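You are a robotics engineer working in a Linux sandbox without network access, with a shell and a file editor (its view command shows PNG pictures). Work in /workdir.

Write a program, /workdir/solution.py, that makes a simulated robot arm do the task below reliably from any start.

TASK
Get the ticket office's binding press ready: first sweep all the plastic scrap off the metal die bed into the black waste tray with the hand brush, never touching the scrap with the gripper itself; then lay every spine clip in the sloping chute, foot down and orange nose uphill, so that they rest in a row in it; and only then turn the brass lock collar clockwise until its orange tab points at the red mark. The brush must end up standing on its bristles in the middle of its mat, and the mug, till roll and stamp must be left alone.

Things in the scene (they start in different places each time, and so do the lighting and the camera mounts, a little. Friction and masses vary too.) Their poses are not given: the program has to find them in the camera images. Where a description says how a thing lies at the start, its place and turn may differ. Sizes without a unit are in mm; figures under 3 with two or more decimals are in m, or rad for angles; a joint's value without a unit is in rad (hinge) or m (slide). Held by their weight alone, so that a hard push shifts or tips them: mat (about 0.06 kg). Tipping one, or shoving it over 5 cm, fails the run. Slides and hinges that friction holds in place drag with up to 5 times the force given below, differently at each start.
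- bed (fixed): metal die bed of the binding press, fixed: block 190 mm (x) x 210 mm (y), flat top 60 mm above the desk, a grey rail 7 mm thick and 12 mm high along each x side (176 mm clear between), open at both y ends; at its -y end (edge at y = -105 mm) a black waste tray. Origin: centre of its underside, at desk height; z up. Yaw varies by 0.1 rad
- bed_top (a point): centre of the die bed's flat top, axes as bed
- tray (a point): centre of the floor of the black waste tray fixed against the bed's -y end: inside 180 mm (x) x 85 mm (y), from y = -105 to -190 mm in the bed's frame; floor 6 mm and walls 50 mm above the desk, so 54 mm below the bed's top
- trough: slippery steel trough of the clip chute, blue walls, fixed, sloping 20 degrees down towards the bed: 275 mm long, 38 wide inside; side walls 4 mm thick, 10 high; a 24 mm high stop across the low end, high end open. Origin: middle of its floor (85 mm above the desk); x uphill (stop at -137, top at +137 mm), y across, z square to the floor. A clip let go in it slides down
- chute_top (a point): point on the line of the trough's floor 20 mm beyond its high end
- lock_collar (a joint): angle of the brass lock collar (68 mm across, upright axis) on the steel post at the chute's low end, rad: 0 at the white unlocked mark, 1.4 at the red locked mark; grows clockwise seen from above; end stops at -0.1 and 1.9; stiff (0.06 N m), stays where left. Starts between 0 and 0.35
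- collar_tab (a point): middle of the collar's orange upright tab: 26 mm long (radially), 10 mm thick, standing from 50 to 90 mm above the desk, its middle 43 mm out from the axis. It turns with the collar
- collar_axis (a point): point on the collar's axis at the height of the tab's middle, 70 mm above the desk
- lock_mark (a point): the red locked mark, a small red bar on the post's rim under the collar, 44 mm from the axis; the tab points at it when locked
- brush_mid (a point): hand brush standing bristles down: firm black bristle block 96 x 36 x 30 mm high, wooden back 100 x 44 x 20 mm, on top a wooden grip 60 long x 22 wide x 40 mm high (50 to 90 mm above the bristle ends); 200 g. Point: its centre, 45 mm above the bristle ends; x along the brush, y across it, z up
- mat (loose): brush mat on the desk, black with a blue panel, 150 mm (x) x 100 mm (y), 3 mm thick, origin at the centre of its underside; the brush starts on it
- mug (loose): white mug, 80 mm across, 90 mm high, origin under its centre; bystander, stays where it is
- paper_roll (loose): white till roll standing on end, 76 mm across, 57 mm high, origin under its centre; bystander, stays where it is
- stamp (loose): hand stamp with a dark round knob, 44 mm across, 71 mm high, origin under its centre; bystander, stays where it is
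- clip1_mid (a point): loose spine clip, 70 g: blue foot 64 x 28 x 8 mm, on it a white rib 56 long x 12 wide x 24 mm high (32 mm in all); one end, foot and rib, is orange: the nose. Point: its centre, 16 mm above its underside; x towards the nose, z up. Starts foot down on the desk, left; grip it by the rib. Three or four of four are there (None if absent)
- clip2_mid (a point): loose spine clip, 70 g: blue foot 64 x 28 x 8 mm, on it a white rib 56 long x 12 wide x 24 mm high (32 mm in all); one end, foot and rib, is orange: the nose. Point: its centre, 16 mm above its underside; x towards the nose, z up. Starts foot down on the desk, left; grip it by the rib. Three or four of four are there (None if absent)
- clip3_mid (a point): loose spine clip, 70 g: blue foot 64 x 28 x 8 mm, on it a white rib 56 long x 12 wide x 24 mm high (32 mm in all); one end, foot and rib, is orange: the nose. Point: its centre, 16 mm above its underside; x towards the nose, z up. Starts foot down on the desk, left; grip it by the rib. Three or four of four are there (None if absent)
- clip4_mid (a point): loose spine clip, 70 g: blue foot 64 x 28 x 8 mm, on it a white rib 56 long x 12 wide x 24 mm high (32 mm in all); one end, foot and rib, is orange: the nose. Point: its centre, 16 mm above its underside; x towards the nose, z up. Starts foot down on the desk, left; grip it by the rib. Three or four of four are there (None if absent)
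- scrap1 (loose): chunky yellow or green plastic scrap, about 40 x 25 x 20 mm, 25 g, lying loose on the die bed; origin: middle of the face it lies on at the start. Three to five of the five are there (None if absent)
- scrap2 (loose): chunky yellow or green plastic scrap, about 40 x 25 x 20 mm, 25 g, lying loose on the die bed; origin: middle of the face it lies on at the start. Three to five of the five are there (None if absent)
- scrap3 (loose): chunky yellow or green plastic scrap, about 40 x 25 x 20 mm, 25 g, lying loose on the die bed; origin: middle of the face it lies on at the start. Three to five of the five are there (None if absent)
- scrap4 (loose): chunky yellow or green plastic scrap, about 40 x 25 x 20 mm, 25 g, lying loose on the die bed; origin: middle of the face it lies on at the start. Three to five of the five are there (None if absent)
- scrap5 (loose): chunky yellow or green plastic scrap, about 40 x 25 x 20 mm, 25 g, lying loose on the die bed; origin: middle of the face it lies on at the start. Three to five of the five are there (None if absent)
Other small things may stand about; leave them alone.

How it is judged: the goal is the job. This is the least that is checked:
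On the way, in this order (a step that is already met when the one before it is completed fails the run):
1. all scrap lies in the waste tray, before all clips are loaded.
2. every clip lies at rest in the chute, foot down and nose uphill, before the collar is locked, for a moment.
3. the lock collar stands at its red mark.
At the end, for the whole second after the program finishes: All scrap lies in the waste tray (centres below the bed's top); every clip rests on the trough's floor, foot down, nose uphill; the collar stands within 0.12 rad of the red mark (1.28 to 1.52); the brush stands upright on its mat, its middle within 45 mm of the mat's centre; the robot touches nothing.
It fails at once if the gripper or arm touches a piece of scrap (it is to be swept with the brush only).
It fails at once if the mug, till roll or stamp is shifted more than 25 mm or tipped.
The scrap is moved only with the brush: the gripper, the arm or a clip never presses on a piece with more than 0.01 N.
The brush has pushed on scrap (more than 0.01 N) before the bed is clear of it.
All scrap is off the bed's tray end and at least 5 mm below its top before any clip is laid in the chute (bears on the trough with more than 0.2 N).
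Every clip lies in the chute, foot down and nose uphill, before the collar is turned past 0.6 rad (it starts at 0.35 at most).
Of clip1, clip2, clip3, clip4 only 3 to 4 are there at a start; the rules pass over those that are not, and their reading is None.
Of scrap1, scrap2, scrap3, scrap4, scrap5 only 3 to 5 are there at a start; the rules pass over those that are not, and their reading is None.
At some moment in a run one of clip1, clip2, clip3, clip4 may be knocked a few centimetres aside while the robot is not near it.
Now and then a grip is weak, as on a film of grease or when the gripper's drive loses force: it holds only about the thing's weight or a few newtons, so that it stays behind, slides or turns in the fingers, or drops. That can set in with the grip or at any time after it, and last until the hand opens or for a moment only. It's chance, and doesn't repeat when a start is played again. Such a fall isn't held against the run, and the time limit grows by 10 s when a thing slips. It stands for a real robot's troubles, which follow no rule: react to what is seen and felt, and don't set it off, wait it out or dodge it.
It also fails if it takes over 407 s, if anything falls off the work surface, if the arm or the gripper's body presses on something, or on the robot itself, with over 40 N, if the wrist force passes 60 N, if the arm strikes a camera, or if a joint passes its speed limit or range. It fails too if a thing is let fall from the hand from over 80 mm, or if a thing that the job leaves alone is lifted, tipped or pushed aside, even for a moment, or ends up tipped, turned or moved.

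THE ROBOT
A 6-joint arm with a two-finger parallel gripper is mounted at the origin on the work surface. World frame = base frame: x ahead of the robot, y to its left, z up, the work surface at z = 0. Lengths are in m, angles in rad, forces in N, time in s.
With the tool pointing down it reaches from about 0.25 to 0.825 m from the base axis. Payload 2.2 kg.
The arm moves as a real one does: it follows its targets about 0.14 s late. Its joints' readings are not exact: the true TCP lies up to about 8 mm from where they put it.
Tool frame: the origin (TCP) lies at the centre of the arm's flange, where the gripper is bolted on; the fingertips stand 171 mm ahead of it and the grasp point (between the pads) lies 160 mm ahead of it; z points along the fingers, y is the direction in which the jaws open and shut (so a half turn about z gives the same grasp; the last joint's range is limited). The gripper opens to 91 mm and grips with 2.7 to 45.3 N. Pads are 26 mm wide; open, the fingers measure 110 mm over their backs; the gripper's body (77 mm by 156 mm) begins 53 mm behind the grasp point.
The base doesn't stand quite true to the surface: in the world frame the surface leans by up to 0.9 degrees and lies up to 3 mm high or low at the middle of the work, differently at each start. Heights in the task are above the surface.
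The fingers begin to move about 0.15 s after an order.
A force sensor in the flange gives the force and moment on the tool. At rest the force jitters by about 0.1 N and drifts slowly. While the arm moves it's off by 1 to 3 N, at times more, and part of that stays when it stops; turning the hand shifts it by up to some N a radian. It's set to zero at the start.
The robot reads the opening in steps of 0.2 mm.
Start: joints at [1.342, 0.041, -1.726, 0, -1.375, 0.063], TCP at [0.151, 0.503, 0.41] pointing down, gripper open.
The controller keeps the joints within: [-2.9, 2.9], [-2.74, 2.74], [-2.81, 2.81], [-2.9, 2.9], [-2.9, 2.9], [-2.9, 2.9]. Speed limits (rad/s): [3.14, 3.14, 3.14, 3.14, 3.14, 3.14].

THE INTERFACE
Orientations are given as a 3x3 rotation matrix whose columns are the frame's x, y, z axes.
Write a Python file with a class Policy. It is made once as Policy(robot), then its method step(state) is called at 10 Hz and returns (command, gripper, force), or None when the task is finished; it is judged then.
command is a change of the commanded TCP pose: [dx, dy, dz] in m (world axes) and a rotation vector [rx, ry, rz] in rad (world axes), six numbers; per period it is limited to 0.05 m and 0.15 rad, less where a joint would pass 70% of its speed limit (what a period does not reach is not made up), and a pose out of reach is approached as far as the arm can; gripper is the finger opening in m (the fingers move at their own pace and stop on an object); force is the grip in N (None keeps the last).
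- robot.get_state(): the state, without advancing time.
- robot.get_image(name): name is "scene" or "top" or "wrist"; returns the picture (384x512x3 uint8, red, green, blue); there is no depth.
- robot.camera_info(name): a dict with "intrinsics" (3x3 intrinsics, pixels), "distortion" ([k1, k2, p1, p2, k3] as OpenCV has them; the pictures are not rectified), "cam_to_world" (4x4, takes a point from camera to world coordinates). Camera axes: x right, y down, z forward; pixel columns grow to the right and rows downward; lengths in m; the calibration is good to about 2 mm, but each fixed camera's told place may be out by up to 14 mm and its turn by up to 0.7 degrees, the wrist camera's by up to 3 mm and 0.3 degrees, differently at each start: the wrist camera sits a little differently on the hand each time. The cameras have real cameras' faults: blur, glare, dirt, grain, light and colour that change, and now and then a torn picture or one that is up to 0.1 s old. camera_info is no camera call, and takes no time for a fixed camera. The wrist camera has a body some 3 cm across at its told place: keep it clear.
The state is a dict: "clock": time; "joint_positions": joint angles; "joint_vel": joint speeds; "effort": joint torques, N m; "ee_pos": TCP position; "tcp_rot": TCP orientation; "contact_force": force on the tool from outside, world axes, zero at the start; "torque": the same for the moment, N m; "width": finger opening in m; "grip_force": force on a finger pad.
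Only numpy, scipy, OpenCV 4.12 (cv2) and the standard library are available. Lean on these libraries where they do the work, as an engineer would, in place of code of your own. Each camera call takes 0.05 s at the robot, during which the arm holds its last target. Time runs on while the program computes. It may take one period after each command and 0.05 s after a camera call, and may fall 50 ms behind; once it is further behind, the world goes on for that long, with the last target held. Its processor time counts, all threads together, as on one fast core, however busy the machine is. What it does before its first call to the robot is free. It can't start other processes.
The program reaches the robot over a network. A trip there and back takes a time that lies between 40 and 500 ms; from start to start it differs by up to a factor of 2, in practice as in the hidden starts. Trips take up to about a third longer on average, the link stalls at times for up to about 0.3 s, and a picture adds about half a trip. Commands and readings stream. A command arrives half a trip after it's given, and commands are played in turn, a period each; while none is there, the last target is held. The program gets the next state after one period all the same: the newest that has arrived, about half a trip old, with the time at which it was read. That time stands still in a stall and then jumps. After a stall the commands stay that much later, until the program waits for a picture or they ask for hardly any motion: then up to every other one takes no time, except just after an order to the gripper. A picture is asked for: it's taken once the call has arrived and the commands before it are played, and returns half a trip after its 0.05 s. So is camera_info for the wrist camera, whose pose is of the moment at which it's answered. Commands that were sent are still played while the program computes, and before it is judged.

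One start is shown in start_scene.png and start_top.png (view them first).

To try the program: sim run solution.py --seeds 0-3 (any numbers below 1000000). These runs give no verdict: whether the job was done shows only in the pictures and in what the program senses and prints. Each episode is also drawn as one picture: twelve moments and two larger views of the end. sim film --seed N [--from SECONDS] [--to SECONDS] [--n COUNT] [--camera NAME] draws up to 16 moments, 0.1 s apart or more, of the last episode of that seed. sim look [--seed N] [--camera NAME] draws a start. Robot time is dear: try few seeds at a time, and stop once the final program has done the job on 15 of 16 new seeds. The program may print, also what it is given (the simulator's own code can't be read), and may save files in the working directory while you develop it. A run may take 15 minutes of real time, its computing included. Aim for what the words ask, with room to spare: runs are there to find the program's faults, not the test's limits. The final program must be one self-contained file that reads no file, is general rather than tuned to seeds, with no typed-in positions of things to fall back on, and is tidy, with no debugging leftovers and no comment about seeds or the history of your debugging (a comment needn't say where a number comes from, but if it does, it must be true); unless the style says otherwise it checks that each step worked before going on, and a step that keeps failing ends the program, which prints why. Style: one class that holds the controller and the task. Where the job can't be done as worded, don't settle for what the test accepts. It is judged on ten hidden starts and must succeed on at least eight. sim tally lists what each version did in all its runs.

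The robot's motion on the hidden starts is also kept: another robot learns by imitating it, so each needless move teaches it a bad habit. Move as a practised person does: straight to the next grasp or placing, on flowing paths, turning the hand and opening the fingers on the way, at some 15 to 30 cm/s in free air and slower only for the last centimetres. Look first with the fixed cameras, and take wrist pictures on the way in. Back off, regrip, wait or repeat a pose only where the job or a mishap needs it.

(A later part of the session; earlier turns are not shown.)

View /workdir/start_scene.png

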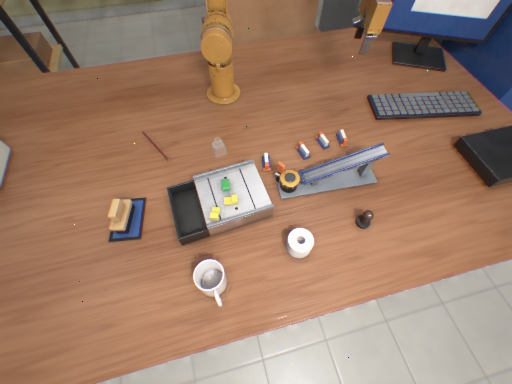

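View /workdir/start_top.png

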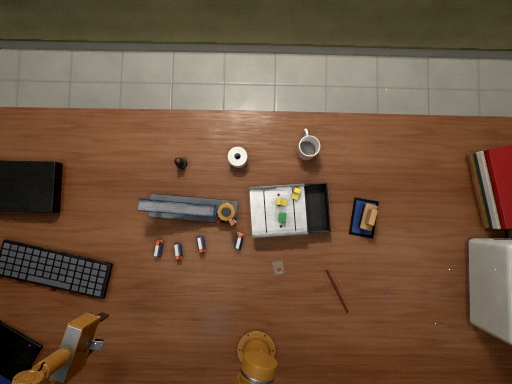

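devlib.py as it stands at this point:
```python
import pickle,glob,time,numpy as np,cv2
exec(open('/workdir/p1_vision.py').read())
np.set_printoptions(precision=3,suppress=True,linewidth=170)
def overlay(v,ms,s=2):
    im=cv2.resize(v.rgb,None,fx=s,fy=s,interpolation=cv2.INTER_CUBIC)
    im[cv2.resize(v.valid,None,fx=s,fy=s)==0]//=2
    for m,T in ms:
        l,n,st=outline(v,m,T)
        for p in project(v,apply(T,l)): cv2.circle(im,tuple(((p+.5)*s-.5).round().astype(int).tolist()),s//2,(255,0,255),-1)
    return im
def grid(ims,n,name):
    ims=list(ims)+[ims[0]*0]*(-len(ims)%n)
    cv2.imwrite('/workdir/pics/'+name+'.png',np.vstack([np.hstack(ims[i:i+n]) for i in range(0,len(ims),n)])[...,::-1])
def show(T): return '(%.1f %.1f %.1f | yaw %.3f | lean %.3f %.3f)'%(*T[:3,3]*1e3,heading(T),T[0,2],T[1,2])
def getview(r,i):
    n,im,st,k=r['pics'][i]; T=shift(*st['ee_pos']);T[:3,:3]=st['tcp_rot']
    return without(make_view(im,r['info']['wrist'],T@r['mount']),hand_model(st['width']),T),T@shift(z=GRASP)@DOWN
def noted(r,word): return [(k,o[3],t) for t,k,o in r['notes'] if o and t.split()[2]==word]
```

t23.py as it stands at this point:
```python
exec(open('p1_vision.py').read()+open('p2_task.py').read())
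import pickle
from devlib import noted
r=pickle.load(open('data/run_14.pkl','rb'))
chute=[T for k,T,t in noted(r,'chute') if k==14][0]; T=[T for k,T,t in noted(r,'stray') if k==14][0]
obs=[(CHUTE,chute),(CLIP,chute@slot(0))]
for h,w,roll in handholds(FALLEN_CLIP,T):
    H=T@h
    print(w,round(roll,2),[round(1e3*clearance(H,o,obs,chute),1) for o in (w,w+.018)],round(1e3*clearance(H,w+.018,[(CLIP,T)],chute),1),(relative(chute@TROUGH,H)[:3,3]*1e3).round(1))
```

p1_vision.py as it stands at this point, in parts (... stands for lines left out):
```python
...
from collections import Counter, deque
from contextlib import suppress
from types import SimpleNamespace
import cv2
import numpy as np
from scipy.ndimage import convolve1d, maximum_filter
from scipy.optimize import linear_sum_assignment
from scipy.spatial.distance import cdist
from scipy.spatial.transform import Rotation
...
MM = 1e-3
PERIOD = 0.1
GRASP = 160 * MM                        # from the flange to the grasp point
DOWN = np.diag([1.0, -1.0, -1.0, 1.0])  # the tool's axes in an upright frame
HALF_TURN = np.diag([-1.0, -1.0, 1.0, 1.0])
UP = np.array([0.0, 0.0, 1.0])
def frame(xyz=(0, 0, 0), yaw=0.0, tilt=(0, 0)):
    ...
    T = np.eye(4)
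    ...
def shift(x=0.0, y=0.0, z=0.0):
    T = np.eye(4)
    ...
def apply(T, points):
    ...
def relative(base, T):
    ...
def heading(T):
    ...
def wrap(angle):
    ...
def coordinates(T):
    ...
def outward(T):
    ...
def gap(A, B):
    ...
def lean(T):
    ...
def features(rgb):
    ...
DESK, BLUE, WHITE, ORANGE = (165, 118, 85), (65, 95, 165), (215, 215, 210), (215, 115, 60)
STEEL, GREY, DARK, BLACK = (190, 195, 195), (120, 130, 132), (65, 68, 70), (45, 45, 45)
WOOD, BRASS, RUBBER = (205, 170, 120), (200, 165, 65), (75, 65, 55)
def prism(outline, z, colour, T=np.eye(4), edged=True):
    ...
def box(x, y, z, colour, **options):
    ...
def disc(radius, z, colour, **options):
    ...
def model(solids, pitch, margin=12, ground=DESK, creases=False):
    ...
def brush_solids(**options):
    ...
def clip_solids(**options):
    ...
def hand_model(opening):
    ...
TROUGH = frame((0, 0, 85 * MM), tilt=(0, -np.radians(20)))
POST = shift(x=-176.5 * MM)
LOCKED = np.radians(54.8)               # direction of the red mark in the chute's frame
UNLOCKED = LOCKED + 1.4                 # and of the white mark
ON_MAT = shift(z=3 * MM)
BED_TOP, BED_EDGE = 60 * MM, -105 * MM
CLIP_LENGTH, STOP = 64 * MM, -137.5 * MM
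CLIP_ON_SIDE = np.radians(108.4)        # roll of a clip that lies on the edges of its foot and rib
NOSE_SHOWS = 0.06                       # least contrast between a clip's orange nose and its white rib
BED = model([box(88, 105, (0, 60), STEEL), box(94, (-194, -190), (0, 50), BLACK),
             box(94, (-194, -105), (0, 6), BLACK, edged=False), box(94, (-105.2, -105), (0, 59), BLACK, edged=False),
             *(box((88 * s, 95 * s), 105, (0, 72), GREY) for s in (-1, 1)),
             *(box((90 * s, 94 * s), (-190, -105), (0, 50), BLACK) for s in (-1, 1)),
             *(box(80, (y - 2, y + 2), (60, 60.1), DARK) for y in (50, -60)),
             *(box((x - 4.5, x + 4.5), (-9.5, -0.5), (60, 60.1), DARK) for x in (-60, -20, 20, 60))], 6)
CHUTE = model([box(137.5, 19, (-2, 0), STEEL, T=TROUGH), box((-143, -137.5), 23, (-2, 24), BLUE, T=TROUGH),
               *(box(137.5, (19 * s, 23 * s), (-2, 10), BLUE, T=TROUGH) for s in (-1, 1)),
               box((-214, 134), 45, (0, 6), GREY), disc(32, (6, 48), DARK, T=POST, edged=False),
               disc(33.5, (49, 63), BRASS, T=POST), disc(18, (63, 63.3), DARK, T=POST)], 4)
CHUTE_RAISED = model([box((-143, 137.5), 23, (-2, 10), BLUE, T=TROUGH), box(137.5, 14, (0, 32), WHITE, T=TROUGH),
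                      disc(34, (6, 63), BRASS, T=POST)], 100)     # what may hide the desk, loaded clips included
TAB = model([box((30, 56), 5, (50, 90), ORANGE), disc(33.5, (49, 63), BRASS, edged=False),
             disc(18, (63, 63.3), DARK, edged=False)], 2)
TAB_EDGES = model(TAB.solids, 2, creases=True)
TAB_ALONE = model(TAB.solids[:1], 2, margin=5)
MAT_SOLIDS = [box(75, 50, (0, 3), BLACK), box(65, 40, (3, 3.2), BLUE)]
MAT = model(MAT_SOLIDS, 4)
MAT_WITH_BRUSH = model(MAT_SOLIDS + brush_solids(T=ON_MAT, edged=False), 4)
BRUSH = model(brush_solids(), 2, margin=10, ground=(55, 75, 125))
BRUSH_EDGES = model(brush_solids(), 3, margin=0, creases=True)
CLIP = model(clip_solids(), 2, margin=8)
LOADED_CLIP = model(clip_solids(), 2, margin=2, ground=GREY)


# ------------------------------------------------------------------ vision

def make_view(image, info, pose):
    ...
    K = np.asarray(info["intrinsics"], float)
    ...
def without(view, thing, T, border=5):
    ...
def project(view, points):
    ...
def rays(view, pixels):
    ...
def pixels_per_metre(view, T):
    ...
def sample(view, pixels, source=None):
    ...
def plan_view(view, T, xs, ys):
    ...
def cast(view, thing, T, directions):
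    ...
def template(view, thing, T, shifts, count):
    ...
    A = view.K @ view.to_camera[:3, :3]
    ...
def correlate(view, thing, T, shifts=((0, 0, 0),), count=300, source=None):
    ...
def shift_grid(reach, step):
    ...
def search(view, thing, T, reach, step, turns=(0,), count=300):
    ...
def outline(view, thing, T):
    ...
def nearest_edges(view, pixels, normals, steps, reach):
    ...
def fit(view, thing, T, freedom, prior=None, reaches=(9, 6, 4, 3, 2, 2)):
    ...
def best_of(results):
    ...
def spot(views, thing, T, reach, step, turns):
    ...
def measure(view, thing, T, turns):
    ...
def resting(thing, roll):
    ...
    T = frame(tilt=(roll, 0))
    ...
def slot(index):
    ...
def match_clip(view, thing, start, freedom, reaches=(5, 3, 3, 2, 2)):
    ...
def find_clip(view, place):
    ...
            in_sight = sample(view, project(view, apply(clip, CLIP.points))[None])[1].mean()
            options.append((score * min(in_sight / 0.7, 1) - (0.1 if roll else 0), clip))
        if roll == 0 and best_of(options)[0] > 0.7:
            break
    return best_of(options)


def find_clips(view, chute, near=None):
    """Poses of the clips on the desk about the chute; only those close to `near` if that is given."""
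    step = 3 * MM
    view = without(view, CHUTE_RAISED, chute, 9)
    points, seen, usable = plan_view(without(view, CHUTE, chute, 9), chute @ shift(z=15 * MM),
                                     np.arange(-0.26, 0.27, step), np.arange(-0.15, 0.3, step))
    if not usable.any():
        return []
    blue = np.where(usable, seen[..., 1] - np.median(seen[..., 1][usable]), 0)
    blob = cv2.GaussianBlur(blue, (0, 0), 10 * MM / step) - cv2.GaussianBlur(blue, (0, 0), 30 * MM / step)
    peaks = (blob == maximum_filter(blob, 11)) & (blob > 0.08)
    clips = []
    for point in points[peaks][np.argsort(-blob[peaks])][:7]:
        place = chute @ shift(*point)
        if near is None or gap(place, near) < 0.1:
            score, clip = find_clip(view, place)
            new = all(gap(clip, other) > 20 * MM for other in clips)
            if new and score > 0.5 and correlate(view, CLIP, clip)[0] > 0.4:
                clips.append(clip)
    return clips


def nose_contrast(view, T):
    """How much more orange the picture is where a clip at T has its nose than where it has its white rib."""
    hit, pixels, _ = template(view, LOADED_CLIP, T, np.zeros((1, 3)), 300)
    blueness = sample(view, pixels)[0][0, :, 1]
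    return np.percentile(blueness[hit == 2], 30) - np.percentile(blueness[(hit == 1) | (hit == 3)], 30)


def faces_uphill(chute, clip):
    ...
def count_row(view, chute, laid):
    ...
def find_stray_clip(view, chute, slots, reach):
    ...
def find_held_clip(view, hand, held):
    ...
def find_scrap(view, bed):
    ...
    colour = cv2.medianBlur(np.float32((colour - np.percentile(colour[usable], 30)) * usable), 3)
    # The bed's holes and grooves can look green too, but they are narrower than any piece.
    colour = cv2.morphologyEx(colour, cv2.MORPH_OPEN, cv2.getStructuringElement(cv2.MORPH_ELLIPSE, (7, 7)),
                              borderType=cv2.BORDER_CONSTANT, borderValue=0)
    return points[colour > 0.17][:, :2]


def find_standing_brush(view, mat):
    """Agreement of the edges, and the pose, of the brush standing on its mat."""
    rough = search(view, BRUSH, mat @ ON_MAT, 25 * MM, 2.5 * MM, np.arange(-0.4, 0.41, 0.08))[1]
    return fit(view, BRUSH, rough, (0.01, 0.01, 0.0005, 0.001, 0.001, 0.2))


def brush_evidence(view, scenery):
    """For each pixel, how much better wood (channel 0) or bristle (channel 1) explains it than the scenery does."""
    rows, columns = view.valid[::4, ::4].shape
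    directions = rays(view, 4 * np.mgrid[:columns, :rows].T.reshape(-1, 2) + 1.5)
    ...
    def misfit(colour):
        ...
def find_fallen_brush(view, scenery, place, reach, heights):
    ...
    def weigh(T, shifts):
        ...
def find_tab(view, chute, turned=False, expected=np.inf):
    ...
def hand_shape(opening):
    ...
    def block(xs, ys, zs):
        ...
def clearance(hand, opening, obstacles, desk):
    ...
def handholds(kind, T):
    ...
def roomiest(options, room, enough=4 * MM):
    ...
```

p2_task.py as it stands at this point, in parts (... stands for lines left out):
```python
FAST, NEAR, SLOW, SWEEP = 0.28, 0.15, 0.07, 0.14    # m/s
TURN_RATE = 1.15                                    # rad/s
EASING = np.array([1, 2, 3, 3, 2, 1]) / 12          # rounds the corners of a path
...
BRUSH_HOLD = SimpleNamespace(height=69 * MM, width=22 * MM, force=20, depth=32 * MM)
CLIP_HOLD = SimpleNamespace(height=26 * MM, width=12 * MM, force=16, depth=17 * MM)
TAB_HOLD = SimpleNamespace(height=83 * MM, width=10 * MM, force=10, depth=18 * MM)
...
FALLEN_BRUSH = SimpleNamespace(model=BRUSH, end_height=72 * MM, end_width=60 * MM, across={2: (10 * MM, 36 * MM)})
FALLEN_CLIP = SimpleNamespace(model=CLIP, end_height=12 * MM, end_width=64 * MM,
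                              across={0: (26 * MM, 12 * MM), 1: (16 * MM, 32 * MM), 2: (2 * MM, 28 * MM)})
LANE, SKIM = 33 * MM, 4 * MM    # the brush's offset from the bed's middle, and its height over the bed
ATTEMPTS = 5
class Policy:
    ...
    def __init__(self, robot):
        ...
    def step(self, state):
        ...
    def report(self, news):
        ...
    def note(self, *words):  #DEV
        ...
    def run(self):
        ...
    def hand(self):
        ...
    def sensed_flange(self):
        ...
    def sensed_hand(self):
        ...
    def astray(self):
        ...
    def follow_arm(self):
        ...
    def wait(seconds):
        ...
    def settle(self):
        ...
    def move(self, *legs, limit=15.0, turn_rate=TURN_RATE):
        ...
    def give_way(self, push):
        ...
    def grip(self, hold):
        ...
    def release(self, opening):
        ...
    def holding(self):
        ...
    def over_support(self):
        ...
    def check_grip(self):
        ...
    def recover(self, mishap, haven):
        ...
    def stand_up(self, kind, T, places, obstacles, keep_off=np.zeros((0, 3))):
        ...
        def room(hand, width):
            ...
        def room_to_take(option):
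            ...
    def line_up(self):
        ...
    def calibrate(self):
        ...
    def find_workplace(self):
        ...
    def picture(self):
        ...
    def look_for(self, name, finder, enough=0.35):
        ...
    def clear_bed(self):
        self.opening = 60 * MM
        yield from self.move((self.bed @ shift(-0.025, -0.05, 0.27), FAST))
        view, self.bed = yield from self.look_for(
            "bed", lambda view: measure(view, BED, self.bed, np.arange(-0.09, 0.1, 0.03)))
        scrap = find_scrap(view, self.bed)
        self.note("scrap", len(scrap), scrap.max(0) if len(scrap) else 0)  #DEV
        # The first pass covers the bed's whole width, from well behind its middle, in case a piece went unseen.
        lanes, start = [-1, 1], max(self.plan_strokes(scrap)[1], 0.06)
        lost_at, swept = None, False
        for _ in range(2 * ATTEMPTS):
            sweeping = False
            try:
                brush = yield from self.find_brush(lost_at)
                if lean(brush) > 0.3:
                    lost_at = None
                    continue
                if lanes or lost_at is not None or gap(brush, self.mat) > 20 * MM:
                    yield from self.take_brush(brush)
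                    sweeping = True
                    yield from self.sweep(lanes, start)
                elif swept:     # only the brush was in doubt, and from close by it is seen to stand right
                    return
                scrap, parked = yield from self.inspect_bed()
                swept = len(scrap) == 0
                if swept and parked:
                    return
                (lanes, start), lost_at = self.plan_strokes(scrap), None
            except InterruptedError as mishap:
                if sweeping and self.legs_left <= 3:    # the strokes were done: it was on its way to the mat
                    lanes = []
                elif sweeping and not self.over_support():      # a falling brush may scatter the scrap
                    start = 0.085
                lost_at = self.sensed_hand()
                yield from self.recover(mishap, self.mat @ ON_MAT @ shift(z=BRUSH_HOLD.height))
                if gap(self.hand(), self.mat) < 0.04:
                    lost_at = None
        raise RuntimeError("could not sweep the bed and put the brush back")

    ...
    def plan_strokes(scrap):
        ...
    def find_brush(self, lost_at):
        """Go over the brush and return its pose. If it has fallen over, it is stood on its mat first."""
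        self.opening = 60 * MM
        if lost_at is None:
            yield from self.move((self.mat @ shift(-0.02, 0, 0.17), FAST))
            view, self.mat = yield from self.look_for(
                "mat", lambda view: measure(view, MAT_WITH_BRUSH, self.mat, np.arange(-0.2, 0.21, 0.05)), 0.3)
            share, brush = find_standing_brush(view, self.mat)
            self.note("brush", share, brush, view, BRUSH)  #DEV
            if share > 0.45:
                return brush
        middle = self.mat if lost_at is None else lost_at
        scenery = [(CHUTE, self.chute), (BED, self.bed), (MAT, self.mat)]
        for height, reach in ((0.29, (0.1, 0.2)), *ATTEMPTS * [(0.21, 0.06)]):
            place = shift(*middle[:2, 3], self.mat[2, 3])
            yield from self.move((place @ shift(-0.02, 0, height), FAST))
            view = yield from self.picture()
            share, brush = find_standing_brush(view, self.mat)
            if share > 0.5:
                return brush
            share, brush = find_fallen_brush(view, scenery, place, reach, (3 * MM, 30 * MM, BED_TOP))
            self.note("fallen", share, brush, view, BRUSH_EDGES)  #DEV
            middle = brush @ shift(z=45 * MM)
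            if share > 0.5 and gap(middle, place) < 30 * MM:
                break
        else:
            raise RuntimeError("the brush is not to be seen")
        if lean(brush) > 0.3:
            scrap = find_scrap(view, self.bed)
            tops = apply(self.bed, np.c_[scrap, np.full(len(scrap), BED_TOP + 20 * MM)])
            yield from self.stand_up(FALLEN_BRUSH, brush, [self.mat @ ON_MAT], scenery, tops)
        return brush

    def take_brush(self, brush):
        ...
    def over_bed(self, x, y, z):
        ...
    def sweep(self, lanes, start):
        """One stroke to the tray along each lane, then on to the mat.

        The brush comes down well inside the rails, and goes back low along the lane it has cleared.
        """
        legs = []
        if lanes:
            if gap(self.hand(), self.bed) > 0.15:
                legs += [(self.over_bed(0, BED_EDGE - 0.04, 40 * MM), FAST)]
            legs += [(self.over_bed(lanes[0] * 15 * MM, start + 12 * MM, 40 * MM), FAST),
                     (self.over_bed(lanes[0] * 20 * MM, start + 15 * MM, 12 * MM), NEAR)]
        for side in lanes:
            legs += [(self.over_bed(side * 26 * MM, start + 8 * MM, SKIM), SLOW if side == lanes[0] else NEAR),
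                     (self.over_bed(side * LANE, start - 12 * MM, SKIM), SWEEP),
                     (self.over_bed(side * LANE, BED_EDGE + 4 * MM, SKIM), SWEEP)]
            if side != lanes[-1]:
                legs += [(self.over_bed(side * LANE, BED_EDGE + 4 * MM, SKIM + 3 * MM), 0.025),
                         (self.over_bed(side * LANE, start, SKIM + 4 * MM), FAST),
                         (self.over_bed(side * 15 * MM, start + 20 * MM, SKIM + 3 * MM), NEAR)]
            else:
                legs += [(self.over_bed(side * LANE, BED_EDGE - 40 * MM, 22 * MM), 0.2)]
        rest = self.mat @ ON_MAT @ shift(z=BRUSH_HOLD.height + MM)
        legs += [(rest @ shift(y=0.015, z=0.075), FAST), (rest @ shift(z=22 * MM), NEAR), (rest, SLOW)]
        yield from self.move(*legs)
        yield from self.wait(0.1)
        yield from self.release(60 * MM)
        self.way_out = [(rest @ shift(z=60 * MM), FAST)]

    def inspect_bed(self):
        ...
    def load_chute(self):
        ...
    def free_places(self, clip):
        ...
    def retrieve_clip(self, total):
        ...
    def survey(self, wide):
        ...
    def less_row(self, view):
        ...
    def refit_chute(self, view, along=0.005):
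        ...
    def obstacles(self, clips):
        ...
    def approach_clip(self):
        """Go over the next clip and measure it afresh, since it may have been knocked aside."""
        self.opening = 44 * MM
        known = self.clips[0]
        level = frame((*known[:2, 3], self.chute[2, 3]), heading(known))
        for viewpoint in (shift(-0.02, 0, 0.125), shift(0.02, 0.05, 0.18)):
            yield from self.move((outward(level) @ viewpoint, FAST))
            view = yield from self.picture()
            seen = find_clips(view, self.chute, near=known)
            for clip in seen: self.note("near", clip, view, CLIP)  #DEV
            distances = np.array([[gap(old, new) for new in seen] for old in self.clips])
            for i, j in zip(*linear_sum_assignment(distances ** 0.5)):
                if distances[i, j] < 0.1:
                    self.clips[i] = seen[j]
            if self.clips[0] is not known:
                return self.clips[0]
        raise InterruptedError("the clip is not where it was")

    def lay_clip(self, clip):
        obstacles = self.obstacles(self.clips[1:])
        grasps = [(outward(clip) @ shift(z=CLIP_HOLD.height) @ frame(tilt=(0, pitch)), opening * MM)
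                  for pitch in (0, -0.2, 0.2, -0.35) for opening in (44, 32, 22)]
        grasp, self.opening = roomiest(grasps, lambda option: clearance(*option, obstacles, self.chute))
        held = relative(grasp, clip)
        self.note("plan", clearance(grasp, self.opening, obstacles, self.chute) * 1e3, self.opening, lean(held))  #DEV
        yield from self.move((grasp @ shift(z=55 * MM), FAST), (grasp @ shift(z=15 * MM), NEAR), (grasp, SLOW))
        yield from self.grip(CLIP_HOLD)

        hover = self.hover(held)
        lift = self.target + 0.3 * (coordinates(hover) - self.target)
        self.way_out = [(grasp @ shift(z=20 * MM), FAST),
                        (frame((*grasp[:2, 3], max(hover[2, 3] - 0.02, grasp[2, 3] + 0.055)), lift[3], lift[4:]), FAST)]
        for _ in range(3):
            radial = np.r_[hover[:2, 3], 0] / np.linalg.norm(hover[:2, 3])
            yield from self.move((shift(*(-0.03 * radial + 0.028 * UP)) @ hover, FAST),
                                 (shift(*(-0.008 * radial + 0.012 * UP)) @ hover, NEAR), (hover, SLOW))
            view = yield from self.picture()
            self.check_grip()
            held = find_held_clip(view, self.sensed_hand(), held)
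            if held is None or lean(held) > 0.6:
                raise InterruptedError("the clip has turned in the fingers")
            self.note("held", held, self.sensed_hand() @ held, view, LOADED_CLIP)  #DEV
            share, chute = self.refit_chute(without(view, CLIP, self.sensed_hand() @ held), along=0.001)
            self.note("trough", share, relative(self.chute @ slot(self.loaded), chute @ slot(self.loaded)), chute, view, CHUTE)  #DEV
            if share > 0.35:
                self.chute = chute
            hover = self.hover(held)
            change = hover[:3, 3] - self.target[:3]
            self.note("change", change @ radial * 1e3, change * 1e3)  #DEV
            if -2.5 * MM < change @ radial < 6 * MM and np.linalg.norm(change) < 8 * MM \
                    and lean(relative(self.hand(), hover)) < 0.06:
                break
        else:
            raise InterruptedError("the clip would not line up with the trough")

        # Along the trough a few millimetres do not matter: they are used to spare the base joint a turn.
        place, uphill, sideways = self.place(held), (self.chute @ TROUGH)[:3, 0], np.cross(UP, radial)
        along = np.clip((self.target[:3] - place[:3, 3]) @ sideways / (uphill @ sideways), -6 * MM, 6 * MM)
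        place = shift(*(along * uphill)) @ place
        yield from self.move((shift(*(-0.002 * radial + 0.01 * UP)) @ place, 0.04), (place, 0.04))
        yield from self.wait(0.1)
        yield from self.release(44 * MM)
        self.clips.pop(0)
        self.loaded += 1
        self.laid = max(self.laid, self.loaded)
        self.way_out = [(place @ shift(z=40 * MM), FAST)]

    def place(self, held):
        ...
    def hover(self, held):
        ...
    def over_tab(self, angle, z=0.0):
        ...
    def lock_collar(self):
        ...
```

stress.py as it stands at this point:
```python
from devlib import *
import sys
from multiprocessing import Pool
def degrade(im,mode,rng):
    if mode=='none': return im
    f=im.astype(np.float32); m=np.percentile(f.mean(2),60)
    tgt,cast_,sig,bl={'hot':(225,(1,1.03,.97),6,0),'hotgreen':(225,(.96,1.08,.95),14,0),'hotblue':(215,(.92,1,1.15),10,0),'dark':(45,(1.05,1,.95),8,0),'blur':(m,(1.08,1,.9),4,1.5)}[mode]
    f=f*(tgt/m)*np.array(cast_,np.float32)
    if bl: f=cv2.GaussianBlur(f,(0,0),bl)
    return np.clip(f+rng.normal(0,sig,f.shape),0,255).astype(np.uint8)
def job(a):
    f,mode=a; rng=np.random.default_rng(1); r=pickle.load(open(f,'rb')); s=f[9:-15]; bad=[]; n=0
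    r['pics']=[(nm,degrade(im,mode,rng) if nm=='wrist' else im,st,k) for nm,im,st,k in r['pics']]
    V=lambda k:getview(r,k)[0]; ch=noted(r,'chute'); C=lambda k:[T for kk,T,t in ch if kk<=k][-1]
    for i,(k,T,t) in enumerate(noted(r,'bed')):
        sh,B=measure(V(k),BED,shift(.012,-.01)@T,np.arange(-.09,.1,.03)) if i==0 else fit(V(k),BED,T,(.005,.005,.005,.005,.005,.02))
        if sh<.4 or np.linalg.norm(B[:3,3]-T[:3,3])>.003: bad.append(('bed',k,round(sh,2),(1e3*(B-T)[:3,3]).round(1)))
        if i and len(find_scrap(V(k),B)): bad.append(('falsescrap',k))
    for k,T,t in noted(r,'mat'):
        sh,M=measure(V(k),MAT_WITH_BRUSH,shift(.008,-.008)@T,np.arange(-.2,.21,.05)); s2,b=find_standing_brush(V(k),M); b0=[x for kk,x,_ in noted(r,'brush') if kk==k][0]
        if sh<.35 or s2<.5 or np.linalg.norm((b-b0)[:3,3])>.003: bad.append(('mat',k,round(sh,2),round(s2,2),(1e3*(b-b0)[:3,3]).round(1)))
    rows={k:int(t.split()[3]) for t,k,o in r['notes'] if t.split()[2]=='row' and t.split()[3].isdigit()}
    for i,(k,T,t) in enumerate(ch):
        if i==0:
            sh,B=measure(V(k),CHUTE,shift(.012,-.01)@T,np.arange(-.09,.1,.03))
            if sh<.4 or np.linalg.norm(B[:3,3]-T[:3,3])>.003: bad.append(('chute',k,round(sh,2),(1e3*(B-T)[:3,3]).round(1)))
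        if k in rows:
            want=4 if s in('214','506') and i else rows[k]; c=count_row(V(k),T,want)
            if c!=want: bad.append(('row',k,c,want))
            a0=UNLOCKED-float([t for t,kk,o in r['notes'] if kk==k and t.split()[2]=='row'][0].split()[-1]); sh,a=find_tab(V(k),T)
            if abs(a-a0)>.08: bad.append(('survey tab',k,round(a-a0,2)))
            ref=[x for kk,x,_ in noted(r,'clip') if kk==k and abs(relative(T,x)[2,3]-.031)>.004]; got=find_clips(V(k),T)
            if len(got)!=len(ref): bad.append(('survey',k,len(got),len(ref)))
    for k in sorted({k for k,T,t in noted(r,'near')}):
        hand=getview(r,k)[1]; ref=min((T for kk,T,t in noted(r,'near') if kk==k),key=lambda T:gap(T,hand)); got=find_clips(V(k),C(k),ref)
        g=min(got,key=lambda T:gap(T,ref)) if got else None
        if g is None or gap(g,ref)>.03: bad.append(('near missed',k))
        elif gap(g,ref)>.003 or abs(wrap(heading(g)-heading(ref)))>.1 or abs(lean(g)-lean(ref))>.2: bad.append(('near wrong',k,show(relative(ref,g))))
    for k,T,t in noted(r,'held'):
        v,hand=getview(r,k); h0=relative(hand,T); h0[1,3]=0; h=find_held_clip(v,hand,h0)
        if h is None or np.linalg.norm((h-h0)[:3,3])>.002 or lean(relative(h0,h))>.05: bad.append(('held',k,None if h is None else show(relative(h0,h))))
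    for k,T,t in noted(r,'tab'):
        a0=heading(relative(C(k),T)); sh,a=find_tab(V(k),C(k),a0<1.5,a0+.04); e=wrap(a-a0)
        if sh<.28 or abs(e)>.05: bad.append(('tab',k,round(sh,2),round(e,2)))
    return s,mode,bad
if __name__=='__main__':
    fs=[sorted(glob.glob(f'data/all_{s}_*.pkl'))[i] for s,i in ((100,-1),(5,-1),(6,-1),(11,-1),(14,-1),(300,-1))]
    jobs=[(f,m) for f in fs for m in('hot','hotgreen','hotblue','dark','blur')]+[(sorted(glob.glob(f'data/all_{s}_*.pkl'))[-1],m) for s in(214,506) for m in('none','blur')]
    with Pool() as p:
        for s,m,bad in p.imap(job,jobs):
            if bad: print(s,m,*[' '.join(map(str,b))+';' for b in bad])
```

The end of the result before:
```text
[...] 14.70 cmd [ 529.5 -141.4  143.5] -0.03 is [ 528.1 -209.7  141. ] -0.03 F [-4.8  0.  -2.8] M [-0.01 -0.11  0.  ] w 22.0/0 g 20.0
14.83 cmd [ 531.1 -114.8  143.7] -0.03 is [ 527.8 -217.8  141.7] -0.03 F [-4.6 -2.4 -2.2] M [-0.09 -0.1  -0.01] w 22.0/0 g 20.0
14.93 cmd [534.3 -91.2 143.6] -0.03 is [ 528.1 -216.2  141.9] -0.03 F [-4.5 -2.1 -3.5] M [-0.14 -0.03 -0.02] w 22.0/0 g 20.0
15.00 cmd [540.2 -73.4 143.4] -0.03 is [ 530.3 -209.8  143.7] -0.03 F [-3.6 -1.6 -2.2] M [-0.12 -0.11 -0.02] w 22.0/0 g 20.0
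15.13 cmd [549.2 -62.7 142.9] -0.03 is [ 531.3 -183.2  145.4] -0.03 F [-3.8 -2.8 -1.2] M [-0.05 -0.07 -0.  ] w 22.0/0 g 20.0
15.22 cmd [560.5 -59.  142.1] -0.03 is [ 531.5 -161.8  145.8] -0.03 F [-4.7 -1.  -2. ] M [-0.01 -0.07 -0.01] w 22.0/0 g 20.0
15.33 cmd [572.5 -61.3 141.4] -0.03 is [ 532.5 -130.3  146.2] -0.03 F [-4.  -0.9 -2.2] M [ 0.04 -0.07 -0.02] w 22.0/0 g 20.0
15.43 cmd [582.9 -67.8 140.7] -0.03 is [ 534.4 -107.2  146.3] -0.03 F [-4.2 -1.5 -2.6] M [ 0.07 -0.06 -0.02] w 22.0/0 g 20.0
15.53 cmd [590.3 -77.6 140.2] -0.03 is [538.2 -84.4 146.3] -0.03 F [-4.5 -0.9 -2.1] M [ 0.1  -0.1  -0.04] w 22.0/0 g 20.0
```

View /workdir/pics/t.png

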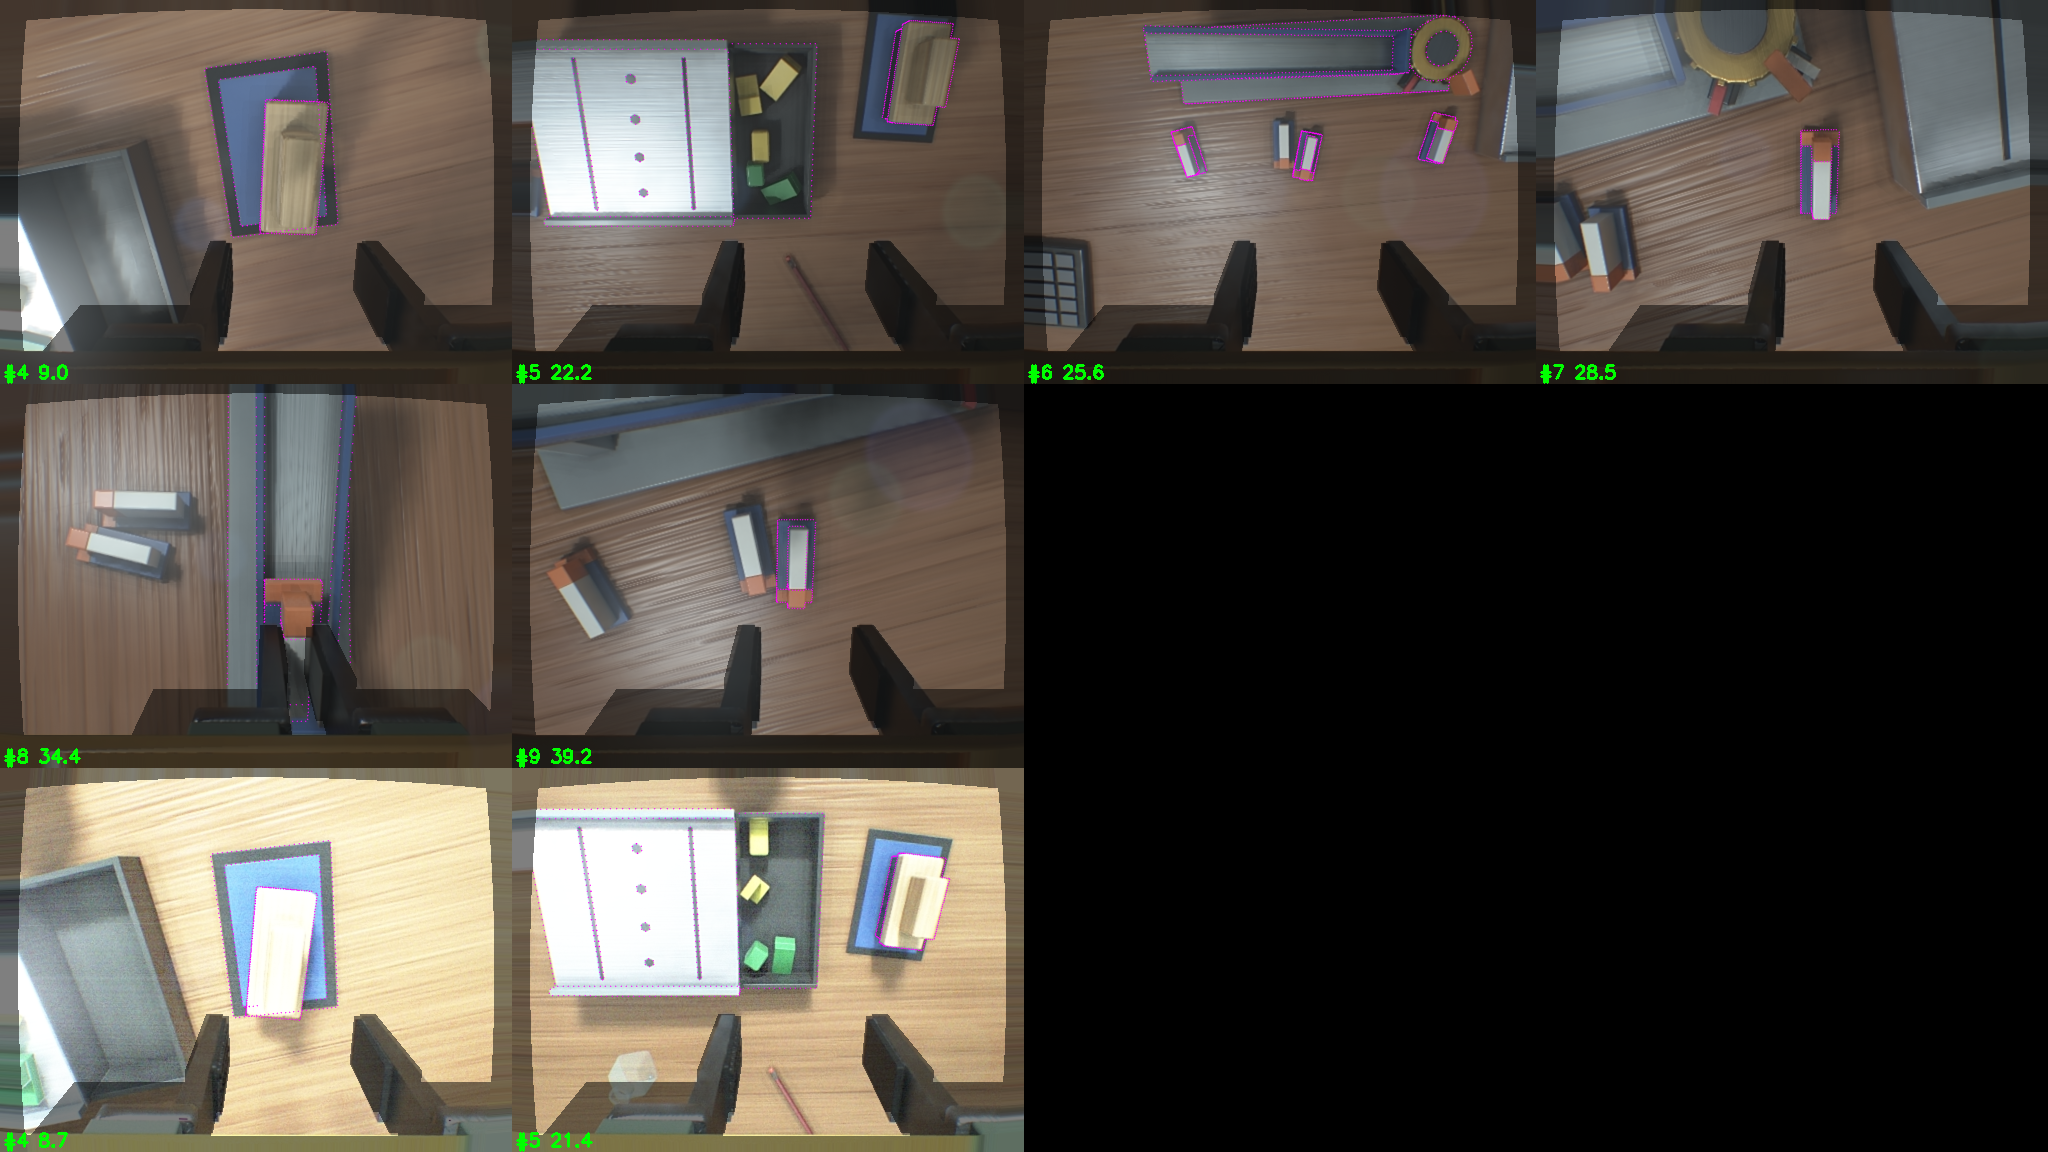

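```bash
cd /workdir; python3 - <<'E'
s=open('p1_vision.py').read()
old=s[s.index("def find_clips("):s.index("def nose_contrast(")]
new='''def blue_spots(view, chute):
    """Places on the desk about the chute that are as blue as a clip's foot, bluest first."""
    step = 3 * MM
    points, seen, usable = plan_view(without(view, CHUTE, chute, 9), chute @ shift(z=15 * MM),
                                     np.arange(-0.26, 0.27, step), np.arange(-0.15, 0.3, step))
    if not usable.any():
        return []
    blue = np.where(usable, seen[..., 1] - np.median(seen[..., 1][usable]), 0)
    blob = cv2.GaussianBlur(blue, (0, 0), 10 * MM / step) - cv2.GaussianBlur(blue, (0, 0), 30 * MM / step)
    peaks = (blob == maximum_filter(blob, 11)) & (blob > 0.08)
    return [chute @ shift(*point) for point in points[peaks][np.argsort(-blob[peaks])]]


def find_clips(view, chute, near=None):
    """Poses of the clips on the desk about the chute; only those close to `near` if that is given.

    Clips that touch make a single blue spot, so each one found is masked out before looking for the next.
    """
    view = without(view, CHUTE_RAISED, chute, 9)
    clips, rejected = [], []
    while len(clips) < 4 and len(rejected) < 4:
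        places = [place for place in blue_spots(view, chute) if (near is None or gap(place, near) < 0.1)
                  and all(gap(place, other) > 10 * MM for other in rejected)]
        if not places:
            break
        score, clip = find_clip(view, places[0])
        if score > 0.5 and correlate(view, CLIP, clip)[0] > 0.4:
            clips.append(clip)
            view = without(view, CLIP, clip, 3)
        else:
            rejected.append(places[0])
    return clips


'''
s=s.replace(old,new)
s=s.replace('''def find_standing_brush(view, mat):
    """Agreement of the edges, and the pose, of the brush standing on its mat."""
    rough = search(view, BRUSH, mat @ ON_MAT, 25 * MM, 2.5 * MM, np.arange(-0.4, 0.41, 0.08))[1]
    return fit(view, BRUSH, rough, (0.01, 0.01, 0.0005, 0.001, 0.001, 0.2))
''','''def find_standing_brush(view, place, brush=BRUSH):
    """Agreement of the edges, and the pose, of the brush standing near a place on the mat or the bed."""
    rough = search(view, brush, place, 25 * MM, 2.5 * MM, np.arange(-0.4, 0.41, 0.08))[1]
    return fit(view, brush, rough, (0.01, 0.01, 0.0005, 0.001, 0.001, 0.2))
''')
s=s.replace("BRUSH_EDGES = model(","BRUSH_ON_BED = model(brush_solids(), 2, margin=10, ground=STEEL)\nBRUSH_EDGES = model(")
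open('p1_vision.py','w').write(s)
s=open('p2_task.py').read()
s=s.replace("find_standing_brush(view, self.mat)","find_standing_brush(view, self.mat @ ON_MAT)")
old=s[s.index("        middle = self.mat if lost_at is None else lost_at\n"):s.index("        scenery = [(CHUTE")]
new='''        elif np.abs(relative(self.bed, lost_at)[:2, 3]).max() < -BED_EDGE:
            place = self.bed @ shift(*relative(self.bed, lost_at)[:2, 3], BED_TOP)
            yield from self.move((place @ shift(-0.02, 0, 0.17), FAST))
            view = yield from self.picture()
            share, brush = find_standing_brush(view, place, BRUSH_ON_BED)
            self.note("onbed", share, brush, view, BRUSH_ON_BED)  #DEV
            if share > 0.5:
                return brush
        middle = self.mat if lost_at is None else lost_at
'''
s=s.replace(old,new)
s=s.replace("""                lost_at = self.sensed_hand()
                yield from self.recover(mishap, self.mat @ ON_MAT @ shift(z=BRUSH_HOLD.height))
""","""                lost_at, held = self.sensed_hand(), self.holding()
                yield from self.recover(mishap, self.mat @ ON_MAT @ shift(z=BRUSH_HOLD.height))
                if held:
                    lost_at = self.hand()
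""")
s=s.replace("        yield from self.move(*legs)\n","        yield from self.move(*legs, limit=22)\n")
s=s.replace("""            for i, j in zip(*linear_sum_assignment(distances ** 0.5)):
                if distances[i, j] < 0.1:
                    self.clips[i] = seen[j]
""","""            pairs = {j: i for i, j in zip(*linear_sum_assignment(distances ** 0.5)) if distances[i, j] < 0.1}
            for j, clip in enumerate(seen):
                if j in pairs:
                    self.clips[pairs[j]] = clip
                else:
                    self.clips.append(clip)
""")
s=s.replace('''        self.opening = 44 * MM
        known''','''        self.opening = 34 * MM
        known''').replace("for opening in (44, 32, 22)]","for opening in (34, 27, 21)]")
open('p2_task.py','w').write(s)
for f in ('stress.py',):
    s=open(f).read(); s=s.replace("find_standing_brush(V(k),M)","find_standing_brush(V(k),M@ON_MAT)"); open(f,'w').write(s)
E
cat > t41.py <<'E'
exec(open('p1_vision.py').read()+open('p2_task.py').read())
from devlib import *
from stress import degrade
r=pickle.load(open('data/run_612.pkl','rb')); chute=noted(r,'chute')[0][1]; known=noted(r,'near')[-1][1]; P=list(r['pics'])
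for mode in ('none','hot','hotgreen','hotblue','dark','blur'):
  for k,near in ((6,None),(9,known)):
    r['pics'][k]=(P[k][0],degrade(P[k][1],mode,np.random.default_rng(0)),*P[k][2:])
    t0=time.process_time(); c=find_clips(getview(r,k)[0],chute,near); print(mode,k,'%.2fs'%(time.process_time()-t0),[(*(x[:2,3]*1e3).round().tolist(),round(float(heading(x)),2)) for x in c])
    if k==9 and mode=='none': C=c
for i in (0,1):
    print([round(1e3*float(clearance(outward(C[i])@shift(z=.026),o*MM,[(CLIP,C[1-i])],chute)),1) for o in (44,34,27,21)])
E
python3 t41.py; python3 stress.py
```

```text
none 6 0.18s [(436.0, 62.0, -0.31), (430.0, 240.0, 2.86), (449.0, 271.0, 3.05), (452.0, 401.0, 0.15)]
none 9 0.39s [(429.0, 239.0, 2.85), (448.0, 269.0, 3.05)]
hot 6 0.18s [(436.0, 63.0, -0.3), (431.0, 240.0, 2.86), (450.0, 271.0, 3.04)]
hot 9 0.75s [(429.0, 239.0, 2.86), (448.0, 269.0, 3.05)]
hotgreen 6 0.19s [(436.0, 63.0, -0.31), (430.0, 240.0, 2.86), (450.0, 271.0, 3.04)]
hotgreen 9 0.60s [(429.0, 238.0, 2.86), (448.0, 269.0, 3.05)]
hotblue 6 0.42s [(436.0, 63.0, -0.31), (430.0, 240.0, 2.85), (449.0, 271.0, 3.04)]
hotblue 9 0.46s [(429.0, 239.0, 2.86), (448.0, 269.0, 3.05)]
dark 6 0.46s [(436.0, 63.0, -0.33), (430.0, 240.0, 2.83), (449.0, 270.0, 3.05), (452.0, 401.0, 0.14)]
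dark 9 0.25s [(429.0, 238.0, 2.86), (448.0, 269.0, 3.05)]
blur 6 0.32s [(436.0, 63.0, -0.32), (430.0, 240.0, 2.84), (449.0, 271.0, 3.05), (452.0, 401.0, 0.15)]
blur 9 0.30s [(429.0, 239.0, 2.85), (448.0, 269.0, 3.05)]
[-5.0, -3.8, -0.3, 2.6]
[-6.0, -1.1, 2.3, 5.2]
11 hotblue survey 14 0 1;
14 hotblue row 22 1 2;
506 blur mat 4 0.6 0.36 [ 0.3 -0.3 -1.4];
```

```bash
cd /workdir; cat > t42.py <<'E'
from devlib import *
E=[]
for f in sorted(glob.glob('data/all_*.pkl')):
    try: r=pickle.load(open(f,'rb')); r['mount']
    except Exception: continue
    L=r['log']
    if not any(t.split()[2]=='plan' for t,k,o in r['notes']): continue
    for i in range(1,len(L)):
        if L[i][2]==0 and L[i-1][2]>0 and L[i][3]==16:
            t=L[i][1]; G=frame(t[:3],t[3],t[4:]); P=[]
            for st,*_ in L[i-12:i+8]:
                T=shift(*st['ee_pos']);T[:3,:3]=st['tcp_rot']; P.append(relative(G,T@shift(z=GRASP)@DOWN)[:3,3]*1e3)
            P=np.array(P); j=np.argmax(P[:,2]<17); E.append((round(P[j,1],1),round(P[-1,1],1)))
E=np.array(E); print(len(E),np.sort(np.abs(E[:,0]))[::-1],np.sort(np.abs(E[:,1]))[::-1][:10])
E
python3 t42.py
```

```text
38 [2.3 2.1 2.1 1.9 1.6 1.5 1.4 1.1 1.1 1.  1.  0.5 0.5 0.5 0.5 0.4 0.4 0.4 0.4 0.3 0.3 0.3 0.3 0.3 0.3 0.2 0.2 0.2 0.2 0.2 0.1 0.1 0.1 0.1 0.1 0.1 0.  0. ] [0.6 0.5 0.3 0.3 0.2 0.2 0.2 0.2 0.2 0.2]
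```

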